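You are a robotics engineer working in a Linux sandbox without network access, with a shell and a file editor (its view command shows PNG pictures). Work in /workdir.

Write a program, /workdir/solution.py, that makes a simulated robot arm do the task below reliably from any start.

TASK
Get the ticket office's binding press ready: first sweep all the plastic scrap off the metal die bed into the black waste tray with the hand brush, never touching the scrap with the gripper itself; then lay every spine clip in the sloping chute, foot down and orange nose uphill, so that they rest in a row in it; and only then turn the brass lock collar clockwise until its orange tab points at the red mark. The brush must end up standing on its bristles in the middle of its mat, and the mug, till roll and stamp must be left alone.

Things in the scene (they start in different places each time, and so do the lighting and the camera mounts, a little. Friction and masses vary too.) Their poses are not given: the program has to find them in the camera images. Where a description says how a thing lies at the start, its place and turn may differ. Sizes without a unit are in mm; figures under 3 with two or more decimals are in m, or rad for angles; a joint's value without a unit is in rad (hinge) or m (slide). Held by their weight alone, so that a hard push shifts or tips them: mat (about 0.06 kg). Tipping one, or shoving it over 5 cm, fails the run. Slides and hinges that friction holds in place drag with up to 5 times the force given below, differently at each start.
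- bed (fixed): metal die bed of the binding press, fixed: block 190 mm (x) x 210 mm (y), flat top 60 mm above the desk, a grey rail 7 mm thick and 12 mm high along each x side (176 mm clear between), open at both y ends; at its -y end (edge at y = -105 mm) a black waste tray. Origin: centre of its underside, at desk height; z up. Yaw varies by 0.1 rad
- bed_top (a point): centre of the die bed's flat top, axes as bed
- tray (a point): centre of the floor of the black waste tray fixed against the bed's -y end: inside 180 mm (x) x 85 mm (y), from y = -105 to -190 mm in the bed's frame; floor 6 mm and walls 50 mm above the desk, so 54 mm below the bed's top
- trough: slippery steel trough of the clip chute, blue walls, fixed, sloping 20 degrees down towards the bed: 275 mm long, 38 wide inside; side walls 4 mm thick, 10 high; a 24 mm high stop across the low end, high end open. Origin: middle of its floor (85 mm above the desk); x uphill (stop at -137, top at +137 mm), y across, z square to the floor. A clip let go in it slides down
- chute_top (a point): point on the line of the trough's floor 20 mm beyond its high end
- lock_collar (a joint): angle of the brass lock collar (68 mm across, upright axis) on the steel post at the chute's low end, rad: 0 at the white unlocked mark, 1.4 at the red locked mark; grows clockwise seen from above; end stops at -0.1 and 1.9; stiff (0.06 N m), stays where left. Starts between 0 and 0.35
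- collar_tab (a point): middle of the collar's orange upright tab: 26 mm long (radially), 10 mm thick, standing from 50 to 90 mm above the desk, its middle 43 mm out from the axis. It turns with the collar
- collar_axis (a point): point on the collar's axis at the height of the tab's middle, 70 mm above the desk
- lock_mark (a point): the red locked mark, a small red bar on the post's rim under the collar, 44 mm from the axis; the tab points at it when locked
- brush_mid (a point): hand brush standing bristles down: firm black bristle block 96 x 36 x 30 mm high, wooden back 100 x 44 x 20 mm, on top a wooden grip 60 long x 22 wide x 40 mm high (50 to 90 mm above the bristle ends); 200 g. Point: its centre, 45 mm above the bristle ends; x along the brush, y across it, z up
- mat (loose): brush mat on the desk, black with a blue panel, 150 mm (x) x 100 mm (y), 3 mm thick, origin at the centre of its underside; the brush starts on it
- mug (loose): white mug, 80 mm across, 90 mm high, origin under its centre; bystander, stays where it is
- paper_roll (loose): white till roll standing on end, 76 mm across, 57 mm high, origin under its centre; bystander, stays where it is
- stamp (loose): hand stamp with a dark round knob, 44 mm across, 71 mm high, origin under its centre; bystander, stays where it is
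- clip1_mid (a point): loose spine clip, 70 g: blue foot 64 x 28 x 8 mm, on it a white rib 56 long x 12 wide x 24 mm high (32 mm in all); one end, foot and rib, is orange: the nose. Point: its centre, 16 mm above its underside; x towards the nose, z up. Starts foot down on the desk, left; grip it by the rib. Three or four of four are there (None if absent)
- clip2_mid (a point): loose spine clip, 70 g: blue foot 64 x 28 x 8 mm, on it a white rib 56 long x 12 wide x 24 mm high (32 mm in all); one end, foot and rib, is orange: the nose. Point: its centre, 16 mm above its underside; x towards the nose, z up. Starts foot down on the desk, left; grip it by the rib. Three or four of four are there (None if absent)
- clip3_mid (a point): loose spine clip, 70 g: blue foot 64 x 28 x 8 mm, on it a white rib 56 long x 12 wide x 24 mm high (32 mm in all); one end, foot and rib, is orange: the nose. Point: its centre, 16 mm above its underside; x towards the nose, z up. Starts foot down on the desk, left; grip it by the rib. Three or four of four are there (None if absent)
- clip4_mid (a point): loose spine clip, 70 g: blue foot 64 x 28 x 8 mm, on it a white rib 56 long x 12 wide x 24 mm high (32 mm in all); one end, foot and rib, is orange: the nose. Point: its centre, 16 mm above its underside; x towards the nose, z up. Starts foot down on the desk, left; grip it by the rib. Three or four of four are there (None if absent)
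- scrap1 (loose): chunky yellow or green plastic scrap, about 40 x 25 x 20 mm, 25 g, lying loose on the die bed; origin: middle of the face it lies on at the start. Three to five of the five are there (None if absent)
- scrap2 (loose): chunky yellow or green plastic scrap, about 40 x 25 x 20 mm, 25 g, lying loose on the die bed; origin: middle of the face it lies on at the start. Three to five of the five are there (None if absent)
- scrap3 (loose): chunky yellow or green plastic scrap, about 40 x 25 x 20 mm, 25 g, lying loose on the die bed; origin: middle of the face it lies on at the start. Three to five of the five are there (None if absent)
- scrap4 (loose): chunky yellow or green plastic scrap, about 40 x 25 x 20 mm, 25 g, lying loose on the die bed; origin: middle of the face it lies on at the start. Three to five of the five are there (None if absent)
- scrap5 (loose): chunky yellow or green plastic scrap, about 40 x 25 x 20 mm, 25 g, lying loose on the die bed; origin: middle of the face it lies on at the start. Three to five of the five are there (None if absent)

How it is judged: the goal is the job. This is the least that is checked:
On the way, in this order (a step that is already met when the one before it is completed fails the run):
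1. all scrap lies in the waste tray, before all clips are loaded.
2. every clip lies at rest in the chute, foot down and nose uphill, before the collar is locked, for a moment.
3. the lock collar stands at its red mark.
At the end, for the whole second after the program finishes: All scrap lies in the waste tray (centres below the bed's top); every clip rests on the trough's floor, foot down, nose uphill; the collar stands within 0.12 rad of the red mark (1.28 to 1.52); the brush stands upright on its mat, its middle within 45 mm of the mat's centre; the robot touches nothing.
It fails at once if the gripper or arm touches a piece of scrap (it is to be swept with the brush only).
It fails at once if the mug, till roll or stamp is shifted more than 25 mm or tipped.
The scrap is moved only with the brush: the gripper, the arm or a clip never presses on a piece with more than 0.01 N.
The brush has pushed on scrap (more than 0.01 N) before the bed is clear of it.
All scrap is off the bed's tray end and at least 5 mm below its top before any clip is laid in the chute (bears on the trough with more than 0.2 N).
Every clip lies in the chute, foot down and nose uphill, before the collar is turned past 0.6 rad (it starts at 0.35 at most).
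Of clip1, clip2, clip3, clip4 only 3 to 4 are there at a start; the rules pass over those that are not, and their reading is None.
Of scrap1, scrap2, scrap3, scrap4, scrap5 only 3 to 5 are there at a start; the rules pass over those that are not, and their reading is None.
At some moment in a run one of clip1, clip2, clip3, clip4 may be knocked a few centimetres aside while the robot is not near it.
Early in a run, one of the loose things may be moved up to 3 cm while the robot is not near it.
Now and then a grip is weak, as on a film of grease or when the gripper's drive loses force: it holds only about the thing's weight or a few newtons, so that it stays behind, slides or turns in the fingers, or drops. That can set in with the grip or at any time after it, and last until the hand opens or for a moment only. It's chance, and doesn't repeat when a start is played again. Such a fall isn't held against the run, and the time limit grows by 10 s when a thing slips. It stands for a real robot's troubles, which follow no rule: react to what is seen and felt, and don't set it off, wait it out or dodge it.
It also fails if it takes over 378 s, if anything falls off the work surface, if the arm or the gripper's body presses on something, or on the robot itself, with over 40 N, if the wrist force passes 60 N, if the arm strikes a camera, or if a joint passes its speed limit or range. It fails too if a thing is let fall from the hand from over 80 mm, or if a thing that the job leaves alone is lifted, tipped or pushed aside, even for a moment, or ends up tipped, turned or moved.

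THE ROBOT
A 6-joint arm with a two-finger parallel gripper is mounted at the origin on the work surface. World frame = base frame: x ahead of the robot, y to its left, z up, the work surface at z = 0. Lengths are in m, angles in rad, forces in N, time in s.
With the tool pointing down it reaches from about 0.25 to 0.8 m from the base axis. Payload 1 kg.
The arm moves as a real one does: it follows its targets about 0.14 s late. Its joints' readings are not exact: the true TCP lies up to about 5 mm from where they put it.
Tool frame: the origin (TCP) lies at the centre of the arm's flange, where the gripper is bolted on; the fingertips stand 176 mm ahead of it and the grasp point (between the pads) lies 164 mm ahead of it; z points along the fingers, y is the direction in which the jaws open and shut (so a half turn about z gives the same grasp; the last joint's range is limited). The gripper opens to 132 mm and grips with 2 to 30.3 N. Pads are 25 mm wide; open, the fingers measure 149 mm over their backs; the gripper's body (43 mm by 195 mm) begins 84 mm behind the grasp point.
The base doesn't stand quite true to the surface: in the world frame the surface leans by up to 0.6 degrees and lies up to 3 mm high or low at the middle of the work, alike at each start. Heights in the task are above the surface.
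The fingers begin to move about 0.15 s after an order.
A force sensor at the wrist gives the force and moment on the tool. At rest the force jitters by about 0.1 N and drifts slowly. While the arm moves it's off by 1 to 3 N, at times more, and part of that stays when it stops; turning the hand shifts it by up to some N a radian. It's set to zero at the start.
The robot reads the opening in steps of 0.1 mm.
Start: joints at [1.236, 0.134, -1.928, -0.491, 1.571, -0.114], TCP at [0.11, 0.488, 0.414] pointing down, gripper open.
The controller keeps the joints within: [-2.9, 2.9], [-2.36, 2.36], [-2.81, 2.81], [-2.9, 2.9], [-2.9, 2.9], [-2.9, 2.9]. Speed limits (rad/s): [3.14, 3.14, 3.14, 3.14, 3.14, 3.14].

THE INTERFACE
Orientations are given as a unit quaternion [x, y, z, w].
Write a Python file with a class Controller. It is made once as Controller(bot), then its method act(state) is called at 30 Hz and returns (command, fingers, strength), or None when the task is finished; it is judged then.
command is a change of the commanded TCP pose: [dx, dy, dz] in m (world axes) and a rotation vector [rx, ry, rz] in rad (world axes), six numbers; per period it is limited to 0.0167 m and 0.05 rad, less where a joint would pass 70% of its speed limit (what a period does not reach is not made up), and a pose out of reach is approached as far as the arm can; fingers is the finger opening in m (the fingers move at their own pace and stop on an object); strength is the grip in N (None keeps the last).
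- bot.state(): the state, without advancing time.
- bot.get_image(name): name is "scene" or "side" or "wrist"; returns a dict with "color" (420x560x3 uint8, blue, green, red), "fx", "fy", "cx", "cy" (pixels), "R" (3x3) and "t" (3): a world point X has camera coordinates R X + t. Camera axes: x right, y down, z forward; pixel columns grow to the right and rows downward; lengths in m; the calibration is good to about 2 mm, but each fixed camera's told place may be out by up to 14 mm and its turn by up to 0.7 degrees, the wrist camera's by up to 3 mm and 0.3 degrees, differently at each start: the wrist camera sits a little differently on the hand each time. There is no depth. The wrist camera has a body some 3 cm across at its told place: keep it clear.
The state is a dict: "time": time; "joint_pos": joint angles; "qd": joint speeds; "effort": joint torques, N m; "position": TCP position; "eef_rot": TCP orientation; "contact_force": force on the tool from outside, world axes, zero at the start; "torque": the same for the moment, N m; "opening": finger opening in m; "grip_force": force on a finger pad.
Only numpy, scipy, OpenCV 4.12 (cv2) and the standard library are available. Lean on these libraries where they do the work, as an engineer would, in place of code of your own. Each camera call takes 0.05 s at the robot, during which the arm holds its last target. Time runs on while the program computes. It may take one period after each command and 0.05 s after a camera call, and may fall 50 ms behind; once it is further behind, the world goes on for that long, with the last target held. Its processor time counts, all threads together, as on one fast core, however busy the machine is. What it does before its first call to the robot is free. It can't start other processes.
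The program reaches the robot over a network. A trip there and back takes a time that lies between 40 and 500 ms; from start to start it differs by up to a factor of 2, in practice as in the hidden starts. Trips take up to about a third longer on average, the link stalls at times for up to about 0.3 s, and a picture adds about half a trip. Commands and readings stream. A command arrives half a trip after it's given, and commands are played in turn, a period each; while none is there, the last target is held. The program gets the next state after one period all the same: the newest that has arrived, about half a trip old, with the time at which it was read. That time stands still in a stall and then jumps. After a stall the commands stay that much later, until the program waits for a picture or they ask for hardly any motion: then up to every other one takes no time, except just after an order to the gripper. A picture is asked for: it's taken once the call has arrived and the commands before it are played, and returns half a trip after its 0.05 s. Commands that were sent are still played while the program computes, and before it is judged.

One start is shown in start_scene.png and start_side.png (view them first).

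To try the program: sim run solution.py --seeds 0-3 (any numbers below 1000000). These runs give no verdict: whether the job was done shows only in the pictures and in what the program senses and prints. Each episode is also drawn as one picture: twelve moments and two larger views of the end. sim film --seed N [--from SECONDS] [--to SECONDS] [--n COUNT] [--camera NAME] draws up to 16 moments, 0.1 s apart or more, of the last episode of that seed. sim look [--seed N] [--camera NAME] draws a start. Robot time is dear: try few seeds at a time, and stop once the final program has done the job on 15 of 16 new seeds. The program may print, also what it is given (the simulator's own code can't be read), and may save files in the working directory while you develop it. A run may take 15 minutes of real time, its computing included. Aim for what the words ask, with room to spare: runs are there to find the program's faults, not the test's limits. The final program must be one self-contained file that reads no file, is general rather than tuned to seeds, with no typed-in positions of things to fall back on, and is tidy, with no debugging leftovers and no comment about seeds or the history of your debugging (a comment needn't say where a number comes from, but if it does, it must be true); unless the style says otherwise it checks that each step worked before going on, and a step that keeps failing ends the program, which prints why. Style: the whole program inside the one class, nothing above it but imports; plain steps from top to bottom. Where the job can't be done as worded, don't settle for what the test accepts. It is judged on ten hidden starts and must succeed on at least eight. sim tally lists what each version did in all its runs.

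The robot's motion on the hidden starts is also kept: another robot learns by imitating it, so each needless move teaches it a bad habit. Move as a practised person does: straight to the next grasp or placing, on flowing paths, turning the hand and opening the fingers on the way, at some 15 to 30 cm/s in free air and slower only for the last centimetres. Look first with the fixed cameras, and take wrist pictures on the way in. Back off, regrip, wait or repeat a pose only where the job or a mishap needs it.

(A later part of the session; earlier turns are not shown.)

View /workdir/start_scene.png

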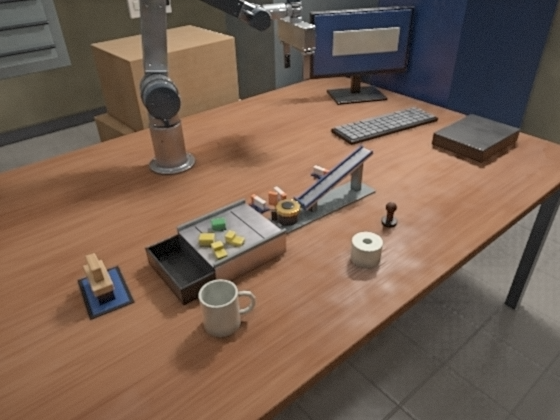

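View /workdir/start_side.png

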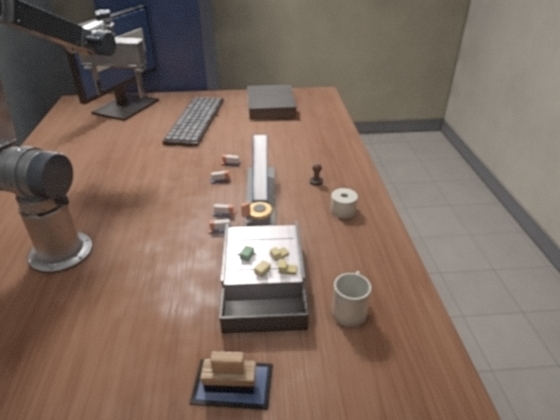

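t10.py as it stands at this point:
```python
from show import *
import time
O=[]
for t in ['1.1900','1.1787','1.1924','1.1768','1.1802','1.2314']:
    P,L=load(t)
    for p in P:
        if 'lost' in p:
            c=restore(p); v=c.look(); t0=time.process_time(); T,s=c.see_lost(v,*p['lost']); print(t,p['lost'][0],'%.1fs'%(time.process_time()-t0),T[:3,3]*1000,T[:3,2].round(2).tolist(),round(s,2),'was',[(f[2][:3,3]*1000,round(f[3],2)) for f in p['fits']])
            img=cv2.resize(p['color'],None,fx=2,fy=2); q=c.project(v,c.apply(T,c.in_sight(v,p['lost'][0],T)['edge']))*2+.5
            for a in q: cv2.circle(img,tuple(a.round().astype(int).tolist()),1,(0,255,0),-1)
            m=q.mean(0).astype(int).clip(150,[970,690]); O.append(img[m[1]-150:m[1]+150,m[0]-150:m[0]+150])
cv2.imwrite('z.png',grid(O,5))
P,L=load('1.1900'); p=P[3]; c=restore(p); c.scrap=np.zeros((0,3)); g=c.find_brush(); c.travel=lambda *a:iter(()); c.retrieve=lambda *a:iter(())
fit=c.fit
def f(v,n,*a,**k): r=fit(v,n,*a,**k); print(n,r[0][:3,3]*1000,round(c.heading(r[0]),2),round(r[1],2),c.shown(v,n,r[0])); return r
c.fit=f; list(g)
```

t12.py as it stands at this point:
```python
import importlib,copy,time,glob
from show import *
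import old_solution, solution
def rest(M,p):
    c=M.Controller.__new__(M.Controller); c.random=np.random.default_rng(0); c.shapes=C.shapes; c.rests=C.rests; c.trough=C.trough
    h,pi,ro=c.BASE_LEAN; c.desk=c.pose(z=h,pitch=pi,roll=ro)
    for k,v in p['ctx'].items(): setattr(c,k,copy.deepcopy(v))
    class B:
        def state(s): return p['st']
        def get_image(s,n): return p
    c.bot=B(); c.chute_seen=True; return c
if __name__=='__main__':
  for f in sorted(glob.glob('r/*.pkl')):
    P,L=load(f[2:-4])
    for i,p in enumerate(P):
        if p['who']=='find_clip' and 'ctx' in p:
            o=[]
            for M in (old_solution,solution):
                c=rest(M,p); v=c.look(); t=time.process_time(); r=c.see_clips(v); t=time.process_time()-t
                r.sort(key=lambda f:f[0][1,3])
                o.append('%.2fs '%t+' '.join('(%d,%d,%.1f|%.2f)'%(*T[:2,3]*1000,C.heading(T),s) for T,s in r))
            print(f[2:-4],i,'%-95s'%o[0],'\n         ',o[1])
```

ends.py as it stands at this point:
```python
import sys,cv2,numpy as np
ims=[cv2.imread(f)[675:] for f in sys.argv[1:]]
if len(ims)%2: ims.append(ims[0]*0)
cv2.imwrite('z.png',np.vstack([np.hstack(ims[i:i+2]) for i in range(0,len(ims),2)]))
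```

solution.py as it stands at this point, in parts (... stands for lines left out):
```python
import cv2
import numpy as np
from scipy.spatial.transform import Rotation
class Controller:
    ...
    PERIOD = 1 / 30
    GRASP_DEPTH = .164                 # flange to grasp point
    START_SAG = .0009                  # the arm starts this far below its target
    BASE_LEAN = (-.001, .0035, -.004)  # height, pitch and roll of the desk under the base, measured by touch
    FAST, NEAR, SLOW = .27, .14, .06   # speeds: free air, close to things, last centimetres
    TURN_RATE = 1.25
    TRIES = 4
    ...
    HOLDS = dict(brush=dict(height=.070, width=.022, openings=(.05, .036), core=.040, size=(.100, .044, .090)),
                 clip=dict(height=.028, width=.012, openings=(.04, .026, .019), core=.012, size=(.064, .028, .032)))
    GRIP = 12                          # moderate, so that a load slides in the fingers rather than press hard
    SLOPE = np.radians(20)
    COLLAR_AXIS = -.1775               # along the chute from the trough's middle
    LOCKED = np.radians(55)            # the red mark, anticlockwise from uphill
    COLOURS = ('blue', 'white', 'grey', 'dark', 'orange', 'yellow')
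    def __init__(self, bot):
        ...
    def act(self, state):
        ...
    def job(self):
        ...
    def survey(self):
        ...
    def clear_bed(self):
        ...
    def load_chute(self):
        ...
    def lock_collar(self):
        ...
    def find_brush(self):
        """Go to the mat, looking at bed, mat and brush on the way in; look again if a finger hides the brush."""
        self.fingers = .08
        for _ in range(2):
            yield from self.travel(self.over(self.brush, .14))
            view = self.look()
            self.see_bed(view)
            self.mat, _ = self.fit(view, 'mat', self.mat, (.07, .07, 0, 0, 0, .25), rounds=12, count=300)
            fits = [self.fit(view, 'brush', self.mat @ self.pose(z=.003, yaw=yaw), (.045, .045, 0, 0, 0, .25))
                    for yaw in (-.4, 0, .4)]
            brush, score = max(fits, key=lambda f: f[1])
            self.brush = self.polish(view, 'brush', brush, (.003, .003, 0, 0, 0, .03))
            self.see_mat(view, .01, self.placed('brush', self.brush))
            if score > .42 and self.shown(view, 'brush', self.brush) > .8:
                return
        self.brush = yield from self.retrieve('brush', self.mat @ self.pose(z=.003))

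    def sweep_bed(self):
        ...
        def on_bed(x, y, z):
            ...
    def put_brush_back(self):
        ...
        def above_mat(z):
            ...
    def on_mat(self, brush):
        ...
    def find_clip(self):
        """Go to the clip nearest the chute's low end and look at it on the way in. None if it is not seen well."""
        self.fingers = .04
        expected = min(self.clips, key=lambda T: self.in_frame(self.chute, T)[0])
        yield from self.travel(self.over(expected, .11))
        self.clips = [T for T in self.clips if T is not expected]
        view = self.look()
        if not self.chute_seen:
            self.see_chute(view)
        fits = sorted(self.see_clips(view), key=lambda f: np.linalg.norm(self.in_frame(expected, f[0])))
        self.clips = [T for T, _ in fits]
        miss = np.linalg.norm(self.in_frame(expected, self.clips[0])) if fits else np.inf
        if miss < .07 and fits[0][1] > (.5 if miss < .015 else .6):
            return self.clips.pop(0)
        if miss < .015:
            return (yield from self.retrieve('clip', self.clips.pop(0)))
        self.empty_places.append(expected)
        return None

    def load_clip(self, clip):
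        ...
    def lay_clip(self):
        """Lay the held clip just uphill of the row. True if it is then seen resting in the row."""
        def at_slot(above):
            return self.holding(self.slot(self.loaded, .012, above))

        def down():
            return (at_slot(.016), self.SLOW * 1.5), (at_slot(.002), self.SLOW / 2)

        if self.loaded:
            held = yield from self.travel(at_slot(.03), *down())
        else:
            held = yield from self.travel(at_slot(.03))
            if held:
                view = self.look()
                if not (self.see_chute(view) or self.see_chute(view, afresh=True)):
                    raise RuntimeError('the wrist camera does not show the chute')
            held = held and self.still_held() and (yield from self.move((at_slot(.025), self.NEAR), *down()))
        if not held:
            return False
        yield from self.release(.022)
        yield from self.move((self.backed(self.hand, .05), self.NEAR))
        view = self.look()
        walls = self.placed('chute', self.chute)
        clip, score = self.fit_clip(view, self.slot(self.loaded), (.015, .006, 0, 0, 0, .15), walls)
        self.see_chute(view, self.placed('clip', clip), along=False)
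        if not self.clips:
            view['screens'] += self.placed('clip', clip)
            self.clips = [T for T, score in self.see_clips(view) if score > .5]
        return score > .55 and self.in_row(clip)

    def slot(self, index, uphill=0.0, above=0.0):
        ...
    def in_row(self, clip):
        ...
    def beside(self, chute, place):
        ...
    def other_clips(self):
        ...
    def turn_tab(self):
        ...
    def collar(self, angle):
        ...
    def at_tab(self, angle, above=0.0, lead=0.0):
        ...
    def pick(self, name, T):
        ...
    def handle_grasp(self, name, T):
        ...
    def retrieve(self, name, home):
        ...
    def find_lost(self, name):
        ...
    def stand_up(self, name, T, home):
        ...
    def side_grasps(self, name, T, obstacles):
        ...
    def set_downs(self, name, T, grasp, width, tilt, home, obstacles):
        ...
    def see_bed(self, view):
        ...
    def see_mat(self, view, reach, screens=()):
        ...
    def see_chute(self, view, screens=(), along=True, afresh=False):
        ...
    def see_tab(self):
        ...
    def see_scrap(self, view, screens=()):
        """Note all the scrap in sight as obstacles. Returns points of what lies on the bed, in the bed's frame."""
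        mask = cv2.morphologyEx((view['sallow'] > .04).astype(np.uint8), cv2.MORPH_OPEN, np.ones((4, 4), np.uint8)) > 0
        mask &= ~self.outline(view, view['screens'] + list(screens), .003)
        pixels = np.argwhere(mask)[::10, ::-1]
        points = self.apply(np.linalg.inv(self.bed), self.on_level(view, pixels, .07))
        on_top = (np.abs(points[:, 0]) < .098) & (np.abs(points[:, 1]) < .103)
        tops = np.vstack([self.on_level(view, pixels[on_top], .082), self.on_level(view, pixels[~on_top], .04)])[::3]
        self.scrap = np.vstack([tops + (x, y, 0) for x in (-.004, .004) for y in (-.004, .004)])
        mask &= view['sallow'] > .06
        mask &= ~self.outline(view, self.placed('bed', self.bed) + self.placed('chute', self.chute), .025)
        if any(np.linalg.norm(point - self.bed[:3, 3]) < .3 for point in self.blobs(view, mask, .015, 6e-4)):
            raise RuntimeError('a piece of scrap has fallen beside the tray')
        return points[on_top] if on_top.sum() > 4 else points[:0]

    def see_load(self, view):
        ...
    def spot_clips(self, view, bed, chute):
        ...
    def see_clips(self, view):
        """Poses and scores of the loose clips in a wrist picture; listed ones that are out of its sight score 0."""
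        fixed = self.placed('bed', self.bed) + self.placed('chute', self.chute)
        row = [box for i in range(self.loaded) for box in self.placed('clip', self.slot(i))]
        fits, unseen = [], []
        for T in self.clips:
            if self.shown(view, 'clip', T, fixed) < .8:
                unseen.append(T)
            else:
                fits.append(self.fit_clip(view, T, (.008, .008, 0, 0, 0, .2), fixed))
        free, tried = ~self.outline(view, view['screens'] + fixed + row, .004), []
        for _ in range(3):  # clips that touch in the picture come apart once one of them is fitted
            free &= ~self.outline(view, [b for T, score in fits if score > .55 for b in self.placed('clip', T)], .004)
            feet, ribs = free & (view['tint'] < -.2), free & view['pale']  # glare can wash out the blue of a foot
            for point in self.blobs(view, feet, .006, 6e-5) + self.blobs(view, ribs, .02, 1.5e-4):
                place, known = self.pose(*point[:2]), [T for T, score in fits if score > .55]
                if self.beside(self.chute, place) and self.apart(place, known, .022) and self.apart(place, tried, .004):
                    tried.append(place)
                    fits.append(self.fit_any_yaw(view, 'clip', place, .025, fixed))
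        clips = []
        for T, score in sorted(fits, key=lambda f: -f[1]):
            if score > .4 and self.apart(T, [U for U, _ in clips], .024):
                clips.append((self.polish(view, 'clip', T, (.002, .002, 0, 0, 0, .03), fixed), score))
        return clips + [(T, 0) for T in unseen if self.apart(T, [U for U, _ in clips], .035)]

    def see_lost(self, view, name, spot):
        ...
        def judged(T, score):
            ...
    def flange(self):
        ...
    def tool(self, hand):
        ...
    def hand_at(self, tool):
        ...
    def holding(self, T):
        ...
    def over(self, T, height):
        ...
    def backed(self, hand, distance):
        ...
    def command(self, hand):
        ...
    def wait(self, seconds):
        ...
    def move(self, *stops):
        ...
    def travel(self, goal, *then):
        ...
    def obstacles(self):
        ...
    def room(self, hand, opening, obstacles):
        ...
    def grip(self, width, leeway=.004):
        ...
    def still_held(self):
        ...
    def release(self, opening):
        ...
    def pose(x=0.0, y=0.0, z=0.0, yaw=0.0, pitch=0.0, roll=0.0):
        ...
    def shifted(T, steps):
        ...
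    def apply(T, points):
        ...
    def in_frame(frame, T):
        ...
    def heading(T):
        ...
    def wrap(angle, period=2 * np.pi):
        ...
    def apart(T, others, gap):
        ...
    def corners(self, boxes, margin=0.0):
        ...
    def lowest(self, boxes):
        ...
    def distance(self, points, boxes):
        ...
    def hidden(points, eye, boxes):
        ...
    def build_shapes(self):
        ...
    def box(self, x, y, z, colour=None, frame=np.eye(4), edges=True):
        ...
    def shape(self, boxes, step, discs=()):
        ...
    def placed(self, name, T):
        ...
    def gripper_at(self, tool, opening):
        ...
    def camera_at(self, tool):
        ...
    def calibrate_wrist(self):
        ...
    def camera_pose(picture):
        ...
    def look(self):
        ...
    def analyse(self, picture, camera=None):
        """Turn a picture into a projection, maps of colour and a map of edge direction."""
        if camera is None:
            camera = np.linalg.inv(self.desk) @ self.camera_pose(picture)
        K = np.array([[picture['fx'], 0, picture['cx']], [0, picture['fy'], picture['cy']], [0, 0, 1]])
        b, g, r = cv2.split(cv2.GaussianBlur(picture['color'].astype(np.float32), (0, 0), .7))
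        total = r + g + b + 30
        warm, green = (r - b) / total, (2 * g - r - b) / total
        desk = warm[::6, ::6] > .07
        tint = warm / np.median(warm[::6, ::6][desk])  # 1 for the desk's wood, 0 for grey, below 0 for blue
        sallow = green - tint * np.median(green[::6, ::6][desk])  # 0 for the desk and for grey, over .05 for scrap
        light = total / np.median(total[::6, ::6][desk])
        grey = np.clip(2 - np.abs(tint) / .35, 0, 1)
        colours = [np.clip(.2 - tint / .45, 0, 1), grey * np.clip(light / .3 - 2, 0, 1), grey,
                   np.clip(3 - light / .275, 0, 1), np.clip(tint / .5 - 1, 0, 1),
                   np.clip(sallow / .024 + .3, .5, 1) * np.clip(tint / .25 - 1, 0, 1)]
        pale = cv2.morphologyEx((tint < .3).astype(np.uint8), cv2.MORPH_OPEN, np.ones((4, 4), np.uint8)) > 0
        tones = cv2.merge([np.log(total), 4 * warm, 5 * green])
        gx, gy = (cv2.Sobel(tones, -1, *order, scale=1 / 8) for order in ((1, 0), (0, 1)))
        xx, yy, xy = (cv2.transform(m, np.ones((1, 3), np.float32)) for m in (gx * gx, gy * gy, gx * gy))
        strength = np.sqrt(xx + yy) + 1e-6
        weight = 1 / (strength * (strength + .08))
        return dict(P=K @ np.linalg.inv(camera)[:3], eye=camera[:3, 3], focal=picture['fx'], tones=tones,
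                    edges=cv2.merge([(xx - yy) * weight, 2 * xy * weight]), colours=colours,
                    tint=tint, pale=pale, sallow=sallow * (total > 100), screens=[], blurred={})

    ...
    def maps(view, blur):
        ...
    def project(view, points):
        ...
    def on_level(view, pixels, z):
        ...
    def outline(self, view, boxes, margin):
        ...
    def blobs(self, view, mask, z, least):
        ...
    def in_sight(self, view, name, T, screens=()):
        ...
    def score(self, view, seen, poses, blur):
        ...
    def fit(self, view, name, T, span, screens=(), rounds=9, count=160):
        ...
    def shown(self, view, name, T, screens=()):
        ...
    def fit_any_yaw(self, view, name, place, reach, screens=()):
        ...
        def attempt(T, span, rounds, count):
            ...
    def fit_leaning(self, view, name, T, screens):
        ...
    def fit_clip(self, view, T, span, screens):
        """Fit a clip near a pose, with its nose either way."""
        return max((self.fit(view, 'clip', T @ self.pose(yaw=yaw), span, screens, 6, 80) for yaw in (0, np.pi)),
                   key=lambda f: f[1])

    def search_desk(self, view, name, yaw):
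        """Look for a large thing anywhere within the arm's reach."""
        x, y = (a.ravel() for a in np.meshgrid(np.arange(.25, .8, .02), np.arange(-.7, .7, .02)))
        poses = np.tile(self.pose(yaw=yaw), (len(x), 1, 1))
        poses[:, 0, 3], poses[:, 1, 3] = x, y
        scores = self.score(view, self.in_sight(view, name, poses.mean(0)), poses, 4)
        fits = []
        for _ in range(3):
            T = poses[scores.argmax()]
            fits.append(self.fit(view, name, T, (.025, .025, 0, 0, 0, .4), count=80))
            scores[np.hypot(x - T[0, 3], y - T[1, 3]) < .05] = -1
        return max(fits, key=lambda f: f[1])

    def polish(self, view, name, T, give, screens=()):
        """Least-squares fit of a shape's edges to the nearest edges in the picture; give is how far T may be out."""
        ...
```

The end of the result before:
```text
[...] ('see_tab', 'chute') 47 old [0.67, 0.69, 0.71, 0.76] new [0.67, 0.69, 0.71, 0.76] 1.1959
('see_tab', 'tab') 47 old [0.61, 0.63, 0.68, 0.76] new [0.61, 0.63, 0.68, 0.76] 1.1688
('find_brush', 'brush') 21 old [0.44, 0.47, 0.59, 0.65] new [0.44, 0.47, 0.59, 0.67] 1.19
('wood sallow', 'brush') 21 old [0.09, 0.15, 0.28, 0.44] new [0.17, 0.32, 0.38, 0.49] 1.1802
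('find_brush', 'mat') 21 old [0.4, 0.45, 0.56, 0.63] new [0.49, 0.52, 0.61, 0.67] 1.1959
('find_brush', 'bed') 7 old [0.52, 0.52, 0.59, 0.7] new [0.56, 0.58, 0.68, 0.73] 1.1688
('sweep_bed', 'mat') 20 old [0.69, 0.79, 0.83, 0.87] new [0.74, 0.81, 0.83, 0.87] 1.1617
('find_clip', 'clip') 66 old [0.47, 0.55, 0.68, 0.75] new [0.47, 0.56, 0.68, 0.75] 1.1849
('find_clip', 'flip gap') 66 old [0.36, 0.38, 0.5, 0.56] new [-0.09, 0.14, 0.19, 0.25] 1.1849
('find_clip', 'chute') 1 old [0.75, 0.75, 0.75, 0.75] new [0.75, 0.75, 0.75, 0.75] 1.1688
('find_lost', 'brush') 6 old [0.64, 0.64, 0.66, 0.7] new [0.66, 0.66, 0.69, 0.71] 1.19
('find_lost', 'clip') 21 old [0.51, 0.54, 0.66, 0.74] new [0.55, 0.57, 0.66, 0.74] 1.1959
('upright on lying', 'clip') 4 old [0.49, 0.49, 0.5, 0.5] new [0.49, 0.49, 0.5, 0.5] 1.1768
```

```bash
cd /workdir && python3 - <<'E'
s=open('solution.py').read()
s=s.replace("(view['sallow'] > .04).astype","(view['sallow'] > .045).astype")
s=s.replace("mask &= ~self.outline(view, view['screens'] + list(screens), .003)","mask &= ~self.outline(view, view['screens'] + list(screens), .004)")
s=s.replace("return score > .55 and self.in_row(clip)","return score > .48 and self.in_row(clip)")
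s=s.replace("(.5 if miss < .015 else .6)","(.44 if miss < .015 else .6)")
s=s.replace("if score > .42 and self.shown(view, 'brush'","if score > .38 and self.shown(view, 'brush'")
s=s.replace('''        """Fit a clip near a pose, with its nose either way."""
        return max((self.fit(view, 'clip', T @ self.pose(yaw=yaw), span, screens, 6, 80) for yaw in (0, np.pi)),
                   key=lambda f: f[1])
''','''        """Fit a clip near a pose; with its nose the other way if that is clearly better."""
        same, turned = (self.fit(view, 'clip', T @ self.pose(yaw=yaw), span, screens, 6, 80) for yaw in (0, np.pi))
        return turned if turned[1] > same[1] + .03 else same
''')
open('solution.py','w').write(s)
E
awk 'length>120' solution.py; sed -n '/def see_scrap/,/def see_load/p' solution.py; OMP_NUM_THREADS=1 python3 t18.py | head -1; OMP_NUM_THREADS=1 python3 t10.py | cut -c1-90; cat > t19.py <<'E'
from t12 import *
for f in sorted(glob.glob('r/*.pkl')):
    P,L=load(f[2:-4]); o=[]
    for p in P[:2]:
        c=rest(solution,p); v=c.analyse(p)
        for n,y in (('bed',0),('chute',np.pi/2),('mat',0)):
            T,s=c.search_desk(v,n,y); x=[x for x in p['fits'] if x[1]==n][0]
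            o.append('%s %.2f/%.2f d%3d'%(n,x[3],s,np.linalg.norm((T-x[2])[:3,3])*1000))
    print(f[2:-4],' | '.join(o))
E
OMP_NUM_THREADS=1 python3 t19.py
```

```text
    def see_scrap(self, view, screens=()):
        """Note all the scrap in sight as obstacles. Returns points of what lies on the bed, in the bed's frame."""
        mask = cv2.morphologyEx((view['sallow'] > .045).astype(np.uint8), cv2.MORPH_OPEN, np.ones((4, 4), np.uint8)) > 0
        mask &= ~self.outline(view, view['screens'] + list(screens), .004)
        pixels = np.argwhere(mask)[::10, ::-1]
        points = self.apply(np.linalg.inv(self.bed), self.on_level(view, pixels, .07))
        on_top = (np.abs(points[:, 0]) < .098) & (np.abs(points[:, 1]) < .103)
        tops = np.vstack([self.on_level(view, pixels[on_top], .082), self.on_level(view, pixels[~on_top], .04)])[::3]
        self.scrap = np.vstack([tops + (x, y, 0) for x in (-.004, .004) for y in (-.004, .004)])
        mask &= view['sallow'] > .06
        mask &= ~self.outline(view, self.placed('bed', self.bed) + self.placed('chute', self.chute), .025)
        if any(np.linalg.norm(point - self.bed[:3, 3]) < .3 for point in self.blobs(view, mask, .015, 6e-4)):
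            raise RuntimeError('a piece of scrap has fallen beside the tray')
        return points[on_top] if on_top.sum() > 4 else points[:0]

    def see_load(self, view):
1.1488 [333, 0]; 1.1617 [437, 0]; 1.1637 [476, 0]; 1.1688 [521, 0]; 1.1744 [359, 0]; 1.1751 [567, 0]; 1.1761 [576, 0]; 1.1768 [696, 129, 0]; 1.1785 [402, 0]; 1.1787 [582, 36, 0]; 1.1789 [677, 0]; 1.1802 [348, 188]; 1.1814 [552, 0]; 1.1849 [386, 0]; 1.1907 [588, 0]; 1.1918 [476, 0]; 1.1924 [584, 0]; 1.1959 [442, 0]; 1.1985 [782, 0]; 1.2130 [511, 0]; 1.2145 [500, 0]; 1.2266 [480, 393]; 1.2286 [385, 0]; 1.2314 [548, 0]; 
1.1900 brush 1.0s [ 544.9 -397.9   13.7] [-0.11, 0.8, 0.58] 0.71 was [(array([ 540.5, -364
1.1900 brush 3.2s [ 550.5 -419.7   21.2] [-0.05, 1.0, 0.0] 0.69 was [(array([ 550.2, -419.
1.1787 brush 2.7s [ 573.2 -119.    75.3] [0.31, 0.95, 0.05] 0.61 was [(array([ 574.4, -119
1.1787 brush 0.4s [ 529.7 -417.7    3. ] [0.0, 0.0, 1.0] 0.69 was [(array([ 529.4, -417.6,
1.1787 clip 1.0s [418.9 213.6  15.8] [0.48, -0.82, -0.31] 0.62 was [(array([418.7, 213.7, 
1.1787 clip 0.4s [472.4 223.4   0. ] [0.0, 0.0, 1.0] 0.69 was [(array([472.7, 223.6,   0. 
1.1924 brush 2.0s [ 537.2 -329.     0. ] [0.0, 0.0, 1.0] 0.63 was [(array([ 537.4, -329. ,
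1.1924 clip 0.9s [365.8 407.7  15.8] [0.58, -0.75, -0.31] 0.66 was [(array([365.8, 407.7, 
1.1924 clip 0.3s [425.4 409.    0. ] [0.0, 0.0, 1.0] 0.66 was [(array([425.4, 408.9,   0. 
1.1768 brush 1.5s [ 573.  -168.4   60. ] [0.0, 0.0, 1.0] 0.65 was [(array([ 573. , -168.6,
1.1768 clip 0.7s [363.7 188.1  15.8] [0.06, 0.95, -0.31] 0.67 was [(array([363.8, 188.2,  
1.1768 clip 0.3s [417.7 197.4   0. ] [0.0, 0.0, 1.0] 0.65 was [(array([417.6, 197.2,   0. 
1.1802 clip 2.4s [512.7 159.5   0. ] [0.0, 0.0, 1.0] 0.6 was [(array([513.6, 159.5,   0. ]
1.1802 clip 2.7s [583.3 251.   76.5] [1.0, -0.04, 0.05] 0.67 was [(array([584.2, 251.9,  8
1.2314 clip 0.3s [387.9 348.    0. ] [0.0, 0.0, 1.0] 0.68 was [(array([388.9, 348. ,   0. 
bed [ 524.6 -134.8    0. ] 0.07 0.68 0.30412371134020616
mat [ 490.6 -448.5    0. ] -0.28 0.6 0.925
brush [ 495.2 -440.1    3. ] -0.43 0.52 0.8902439024390244
brush [ 494.6 -444.1    3. ] -0.29 0.56 0.9156626506024096
brush [ 494.  -443.4    3. ] -0.13 0.42 0.9310344827586207
mat [ 490.6 -448.5    0. ] -0.28 0.8 0.925
1.1488 bed 0.66/0.65 d  0 | chute 0.42/0.45 d  0 | mat 0.55/0.54 d  0 | bed 0.66/0.66 d  0 | chute 0.55/0.60 d  0 | mat 0.55/0.55 d  0
1.1617 bed 0.66/0.66 d  0 | chute 0.49/0.49 d  0 | mat 0.53/0.54 d  0 | bed 0.63/0.64 d  0 | chute 0.60/0.60 d  0 | mat 0.63/0.64 d  0
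1.1637 bed 0.69/0.69 d  0 | chute 0.48/0.48 d  0 | mat 0.60/0.61 d  1 | bed 0.60/0.59 d  0 | chute 0.57/0.57 d  0 | mat 0.42/0.42 d  0
1.1688 bed 0.66/0.64 d  0 | chute 0.51/0.51 d  0 | mat 0.56/0.55 d  0 | bed 0.68/0.68 d  0 | chute 0.58/0.58 d  0 | mat 0.42/0.41 d  0
1.1744 bed 0.68/0.66 d  1 | chute 0.50/0.51 d  0 | mat 0.55/0.54 d  0 | bed 0.66/0.65 d  0 | chute 0.54/0.58 d  0 | mat 0.41/0.41 d  0
1.1751 bed 0.66/0.65 d  0 | chute 0.44/0.47 d  0 | mat 0.56/0.56 d  0 | bed 0.62/0.61 d  0 | chute 0.54/0.58 d  1 | mat 0.64/0.65 d  0
1.1761 bed 0.65/0.65 d  0 | chute 0.46/0.50 d  0 | mat 0.58/0.59 d  0 | bed 0.61/0.61 d  0 | chute 0.56/0.60 d  0 | mat 0.64/0.64 d  0
1.1768 bed 0.66/0.64 d  0 | chute 0.50/0.53 d  0 | mat 0.55/0.55 d  0 | bed 0.61/0.60 d  0 | chute 0.57/0.62 d  0 | mat 0.53/0.54 d  0
1.1785 bed 0.66/0.65 d  0 | chute 0.48/0.50 d  0 | mat 0.54/0.54 d  0 | bed 0.65/0.63 d  0 | chute 0.54/0.59 d  0 | mat 0.38/0.36 d  0
1.1787 bed 0.63/0.60 d  0 | chute 0.49/0.52 d  0 | mat 0.52/0.52 d  0 | bed 0.61/0.60 d  0 | chute 0.50/0.55 d  1 | mat 0.66/0.67 d  0
1.1789 bed 0.67/0.67 d  0 | chute 0.49/0.49 d  0 | mat 0.55/0.55 d  0 | bed 0.60/0.60 d  1 | chute 0.57/0.57 d  0 | mat 0.59/0.59 d  0
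1.1802 bed 0.61/0.61 d  0 | chute 0.41/0.46 d  2 | mat 0.58/0.59 d  1 | bed 0.67/0.67 d  0 | chute 0.58/0.63 d  0 | mat 0.67/0.67 d  0
1.1814 bed 0.66/0.65 d  0 | chute 0.49/0.52 d  0 | mat 0.60/0.61 d  0 | bed 0.67/0.67 d  0 | chute 0.55/0.59 d  0 | mat 0.64/0.63 d  0
1.1849 bed 0.70/0.70 d  0 | chute 0.40/0.44 d  3 | mat 0.61/0.62 d  0 | bed 0.61/0.60 d  3 | chute 0.50/0.52 d  0 | mat 0.52/0.56 d  0
1.1900 bed 0.67/0.64 d  0 | chute 0.46/0.49 d  1 | mat 0.61/0.62 d  2 | bed 0.60/0.57 d  0 | chute 0.54/0.60 d  1 | mat 0.34/0.32 d  0
1.1907 bed 0.62/0.60 d  2 | chute 0.39/0.44 d  0 | mat 0.41/0.43 d  0 | bed 0.57/0.55 d  0 | chute 0.53/0.56 d  0 | mat 0.60/0.60 d  0
1.1918 bed 0.65/0.66 d  0 | chute 0.47/0.47 d  0 | mat 0.58/0.59 d  0 | bed 0.63/0.62 d  0 | chute 0.55/0.55 d  0 | mat 0.63/0.63 d  0
1.1924 bed 0.64/0.62 d  0 | chute 0.51/0.53 d  0 | mat 0.55/0.56 d  0 | bed 0.66/0.66 d  0 | chute 0.57/0.61 d  0 | mat 0.66/0.66 d  0
1.1959 bed 0.68/0.68 d  0 | chute 0.52/0.52 d  0 | mat 0.56/0.56 d  0 | bed 0.60/0.62 d  0 | chute 0.58/0.58 d  0 | mat 0.56/0.58 d  0
1.1985 bed 0.65/0.64 d  0 | chute 0.44/0.47 d  0 | mat 0.55/0.54 d  0 | bed 0.63/0.62 d  0 | chute 0.53/0.59 d  1 | mat 0.63/0.63 d  1
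1.2130 bed 0.60/0.60 d  0 | chute 0.44/0.50 d  1 | mat 0.49/0.50 d  0 | bed 0.52/0.53 d  0 | chute 0.51/0.56 d  0 | mat 0.57/0.60 d  0
1.2145 bed 0.68/0.68 d  0 | chute 0.48/0.48 d  0 | mat 0.57/0.56 d  0 | bed 0.64/0.64 d  0 | chute 0.59/0.59 d  0 | mat 0.60/0.60 d  0
1.2266 bed 0.66/0.66 d  0 | chute 0.47/0.47 d  0 | mat 0.61/0.61 d  0 | bed 0.61/0.60 d  0 | chute 0.58/0.58 d  0 | mat 0.63/0.62 d  0
1.2286 bed 0.57/0.60 d  3 | chute 0.44/0.48 d  2 | mat 0.43/0.46 d  0 | bed 0.56/0.57 d  0 | chute 0.56/0.61 d  0 | mat 0.57/0.59 d  0
1.2314 bed 0.64/0.64 d  0 | chute 0.44/0.47 d  0 | mat 0.54/0.55 d  0 | bed 0.54/0.53 d  0 | chute 0.51/0.57 d  0 | mat 0.35/0.49 d154
```

```bash
cd /workdir && python3 - <<'E'
s=open('solution.py').read()
s=s.replace('''        """Look for a large thing anywhere within the arm's reach."""''','''        """Look for a large thing anywhere within the arm's reach where nothing has been found yet."""''')
s=s.replace("""        fits = []
        for _ in range(3):
            T = poses[scores.argmax()]
""","""        if view['found']:
            scores[self.distance(poses[:, :3, 3], view['found']) < .03] = -1
        fits = []
        for _ in range(3):
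            T = poses[scores.argmax()]
""")
s=s.replace("""< .05] = -1
        return max(fits, key=lambda f: f[1])
""","""< .05] = -1
        T, score = max(fits, key=lambda f: f[1])
        view['found'] += self.placed(name, T)
        return T, score
""")
s=s.replace("screens=[], blurred={})","screens=[], found=[], blurred={})")
open('solution.py','w').write(s)
E
awk 'length>120' solution.py; OMP_NUM_THREADS=1 python3 t19.py | awk -F'|' '{print $1 $3 $6}'; md5sum solution.py; sim run solution.py --seeds 300-301
```

```text
1.1488 bed 0.66/0.65 d  0  mat 0.55/0.54 d  0  mat 0.55/0.55 d  0
1.1617 bed 0.66/0.66 d  0  mat 0.53/0.54 d  0  mat 0.63/0.64 d  0
1.1637 bed 0.69/0.69 d  0  mat 0.60/0.61 d  1  mat 0.42/0.63 d160
1.1688 bed 0.66/0.64 d  0  mat 0.56/0.55 d  0  mat 0.42/0.60 d172
1.1744 bed 0.68/0.66 d  1  mat 0.55/0.54 d  0  mat 0.41/0.65 d144
1.1751 bed 0.66/0.65 d  0  mat 0.56/0.56 d  0  mat 0.64/0.65 d  0
1.1761 bed 0.65/0.65 d  0  mat 0.58/0.59 d  0  mat 0.64/0.64 d  0
1.1768 bed 0.66/0.64 d  0  mat 0.55/0.55 d  0  mat 0.53/0.54 d  0
1.1785 bed 0.66/0.65 d  0  mat 0.54/0.54 d  0  mat 0.38/0.57 d207
1.1787 bed 0.63/0.60 d  0  mat 0.52/0.52 d  0  mat 0.66/0.67 d  0
1.1789 bed 0.67/0.67 d  0  mat 0.55/0.55 d  0  mat 0.59/0.59 d  0
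1.1802 bed 0.61/0.61 d  0  mat 0.58/0.57 d  7  mat 0.67/0.67 d  0
1.1814 bed 0.66/0.65 d  0  mat 0.60/0.61 d  0  mat 0.64/0.63 d  0
1.1849 bed 0.70/0.70 d  0  mat 0.61/0.62 d  0  mat 0.52/0.56 d  0
1.1900 bed 0.67/0.64 d  0  mat 0.61/0.62 d  2  mat 0.34/0.61 d190
1.1907 bed 0.62/0.60 d  2  mat 0.41/0.43 d  0  mat 0.60/0.60 d  0
1.1918 bed 0.65/0.66 d  0  mat 0.58/0.59 d  0  mat 0.63/0.63 d  0
1.1924 bed 0.64/0.62 d  0  mat 0.55/0.56 d  0  mat 0.66/0.66 d  0
1.1959 bed 0.68/0.68 d  0  mat 0.56/0.56 d  0  mat 0.56/0.58 d  0
1.1985 bed 0.65/0.64 d  0  mat 0.55/0.54 d  0  mat 0.63/0.63 d  1
1.2130 bed 0.60/0.60 d  0  mat 0.49/0.50 d  0  mat 0.57/0.60 d  0
1.2145 bed 0.68/0.68 d  0  mat 0.57/0.56 d  0  mat 0.60/0.60 d  0
1.2266 bed 0.66/0.66 d  0  mat 0.61/0.61 d  0  mat 0.63/0.62 d  0
1.2286 bed 0.57/0.60 d  3  mat 0.43/0.46 d  0  mat 0.57/0.59 d  0
1.2314 bed 0.64/0.64 d  0  mat 0.54/0.55 d  0  mat 0.35/0.49 d154
7bd833b2c21eb5b6d19aed48de450d18  solution.py
seed 300: ran (65.14 s, 2.32 s of it while the program computed)
  peaks (forces smoothed over 0.04 s; joint_speed as a share of its limit): {'wrist_N': 6.47, 'joint_speed': 0.5}
  printed:
    Done: bed swept, 4 clips laid, collar 0.04 rad off its mark.
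seed 301: ran (67.08 s, 2.51 s of it while the program computed)
  peaks (forces smoothed over 0.04 s; joint_speed as a share of its limit): {'wrist_N': 10.92, 'joint_speed': 0.48}
  printed:
    The clip is not where it should be: looking for it.
    Done: bed swept, 4 clips laid, collar 0.02 rad off its mark.
seed 300 drawn, picture: /workdir/pics/film_62_300.png
seed 301 drawn, picture: /workdir/pics/film_62_301.png
2 run
```

```bash
cd /workdir && sim film --seed 301 --from 22 --to 62 --n 16 --camera wrist; python3 ends.py pics/film_62_30[01].png; python3 - <<'E'
import cv2,numpy as np,glob,os
a=cv2.imread('z.png'); b=cv2.imread(max(glob.glob('pics/part_*'),key=os.path.getmtime))
a=cv2.resize(a,None,fx=.75,fy=.75); b=cv2.resize(b,(a.shape[1],b.shape[0]*a.shape[1]//b.shape[1])); cv2.imwrite('z.png',np.vstack([a,b]))
E
```

View /workdir/z.png

```text
picture: /workdir/pics/part_6_301.png
```

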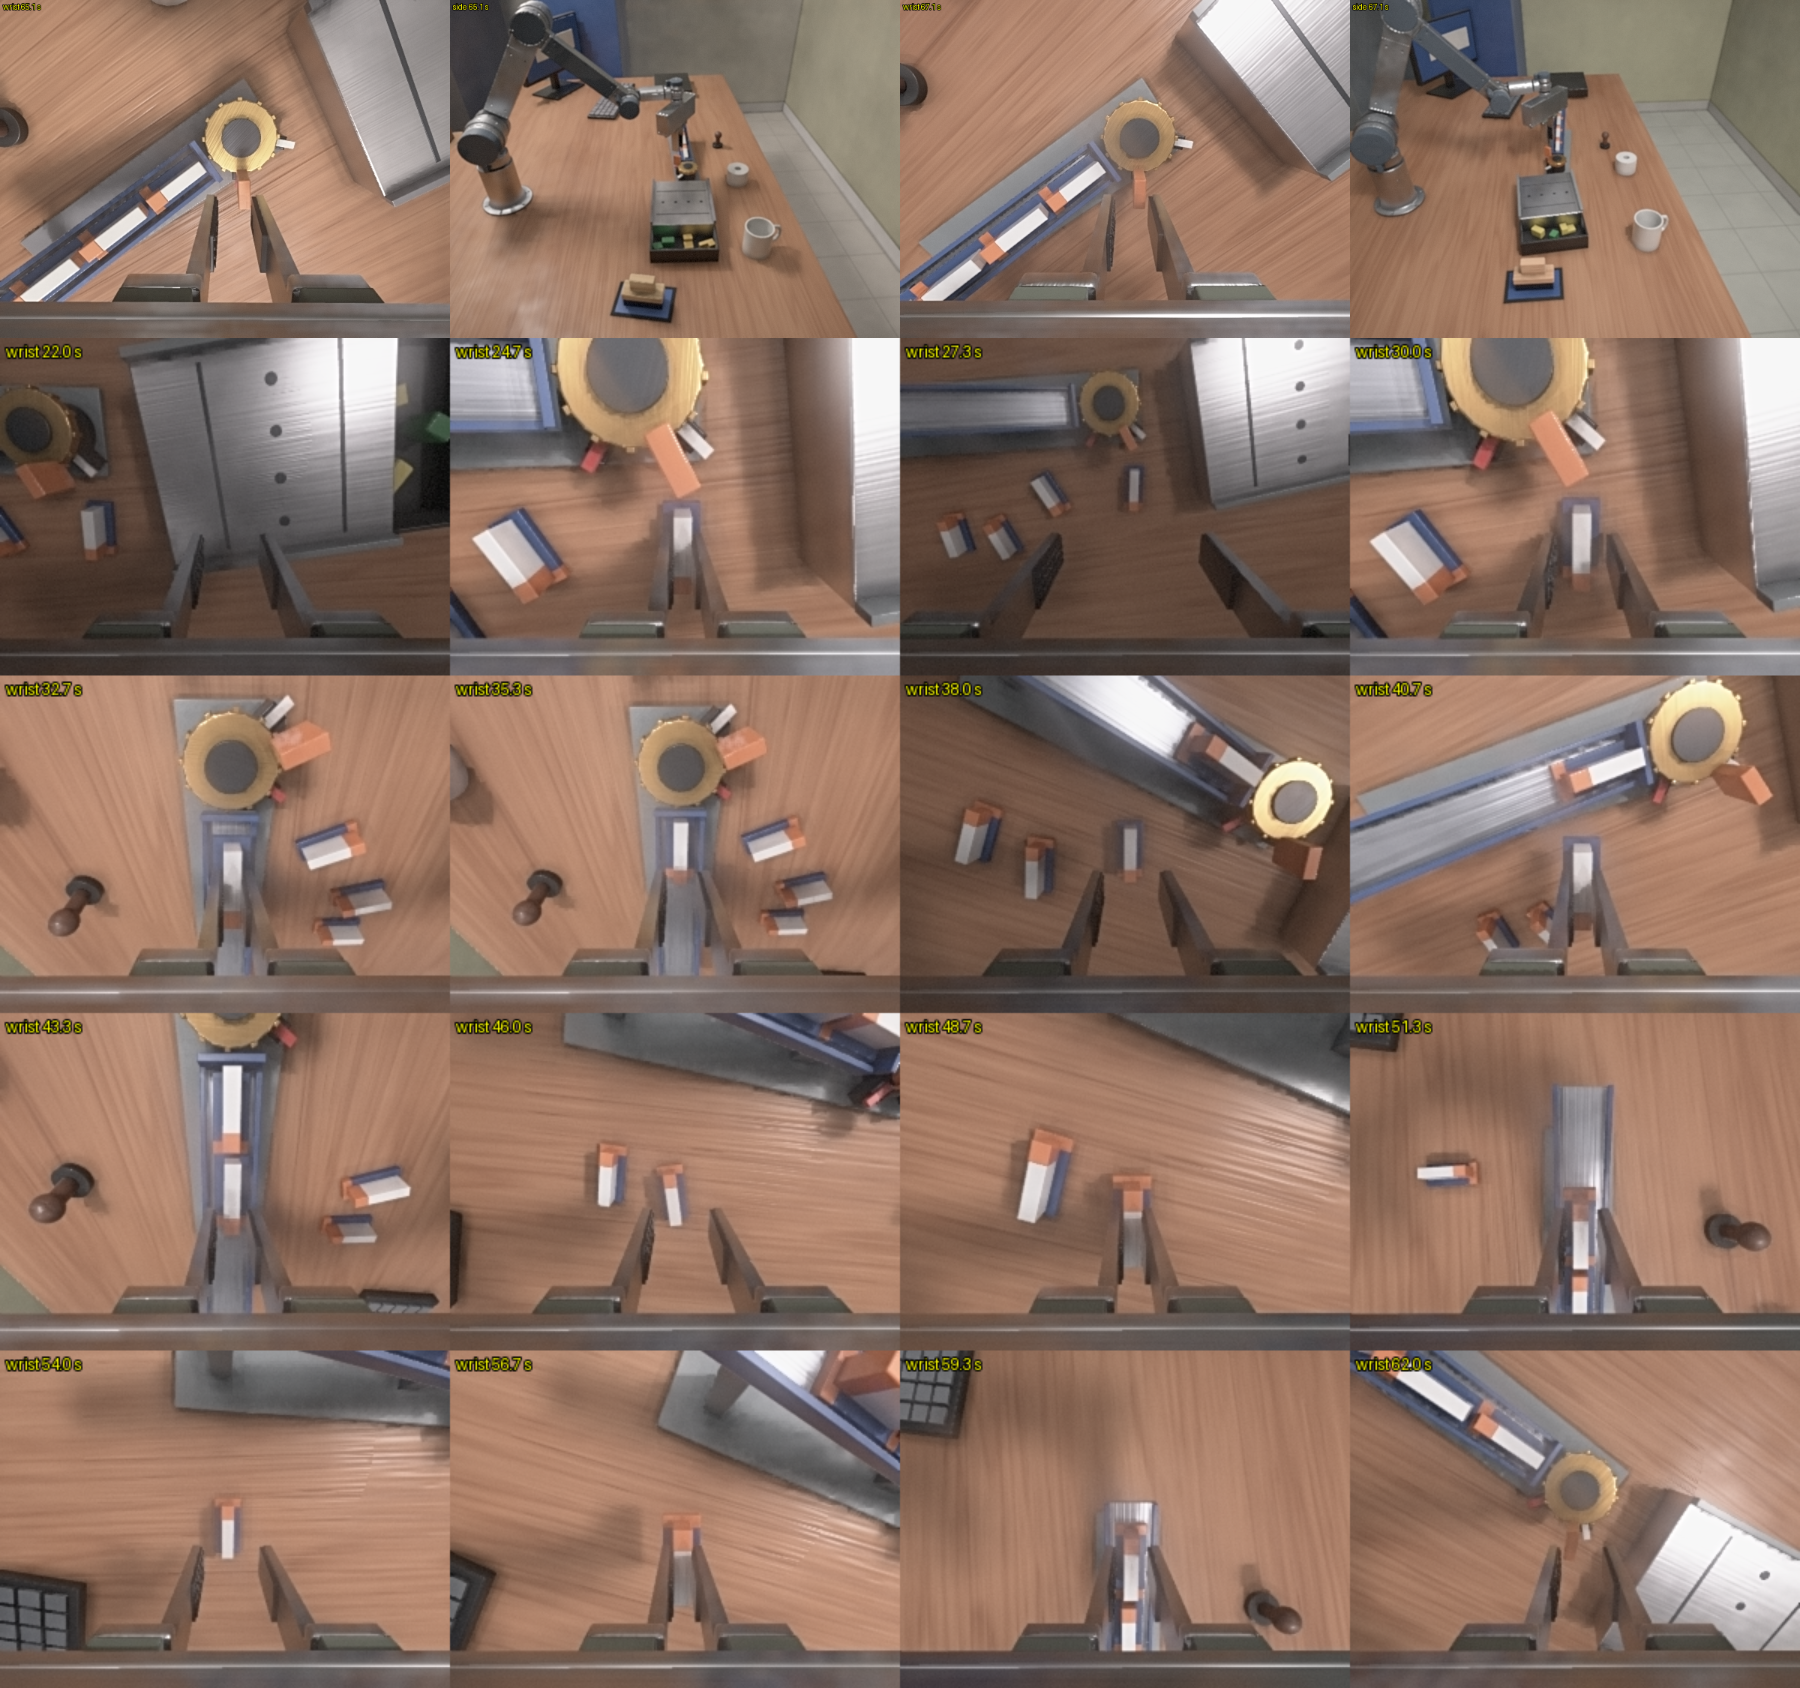

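```bash
cd /workdir && python3 - <<'E'
s=open('solution.py').read()
s=s.replace("""        fits = sorted(self.see_clips(view), key=lambda f: np.linalg.norm(self.in_frame(expected, f[0])))
""","""        fits = self.see_clips(view)
        if self.apart(expected, [T for T, _ in fits], .07):  # a smudge on the lens can hide its colours
            faint = self.fit_any_yaw(view, 'clip', expected, .025, self.placed('chute', self.chute))
            fits += [faint] if faint[1] > .44 else []
        fits.sort(key=lambda f: np.linalg.norm(self.in_frame(expected, f[0])))
""")
open('solution.py','w').write(s)
E
awk 'length>120' solution.py; md5sum solution.py; sim run solution.py --seeds 400-403; python3 ends.py $(ls -t pics/film_*_40[0-3].png | sort)
```

View /workdir/z.png

```text
28f330b5b9446b42ec80aa686bc08d61  solution.py
seed 400: ran (61.81 s, 2.31 s of it while the program computed)
  peaks (forces smoothed over 0.04 s; joint_speed as a share of its limit): {'wrist_N': 11.38, 'joint_speed': 0.49}
  printed:
    Done: bed swept, 4 clips laid, collar 0.01 rad off its mark.
seed 401: ran (77.34 s, 2.38 s of it while the program computed)
  peaks (forces smoothed over 0.04 s; joint_speed as a share of its limit): {'wrist_N': 4.05, 'joint_speed': 0.51}
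  printed:
    The clip is not where it should be: looking for it.
    The clip is not where it should be: looking for it.
    Done: bed swept, 4 clips laid, collar 0.03 rad off its mark.
seed 402: ran (63.74 s, 2.51 s of it while the program computed)
  peaks (forces smoothed over 0.04 s; joint_speed as a share of its limit): {'wrist_N': 8.81, 'joint_speed': 0.49}
  printed:
    Done: bed swept, 4 clips laid, collar 0.01 rad off its mark.
seed 403: ran (58.08 s, 1.8 s of it while the program computed)
  peaks (forces smoothed over 0.04 s; joint_speed as a share of its limit): {'wrist_N': 4.86, 'joint_speed': 0.53}
  printed:
    Done: bed swept, 3 clips laid, collar 0.00 rad off its mark.
seed 400 drawn, picture: /workdir/pics/film_66_400.png
seed 401 drawn, picture: /workdir/pics/film_66_401.png
seed 402 drawn, picture: /workdir/pics/film_66_402.png
seed 403 drawn, picture: /workdir/pics/film_66_403.png
4 run
```

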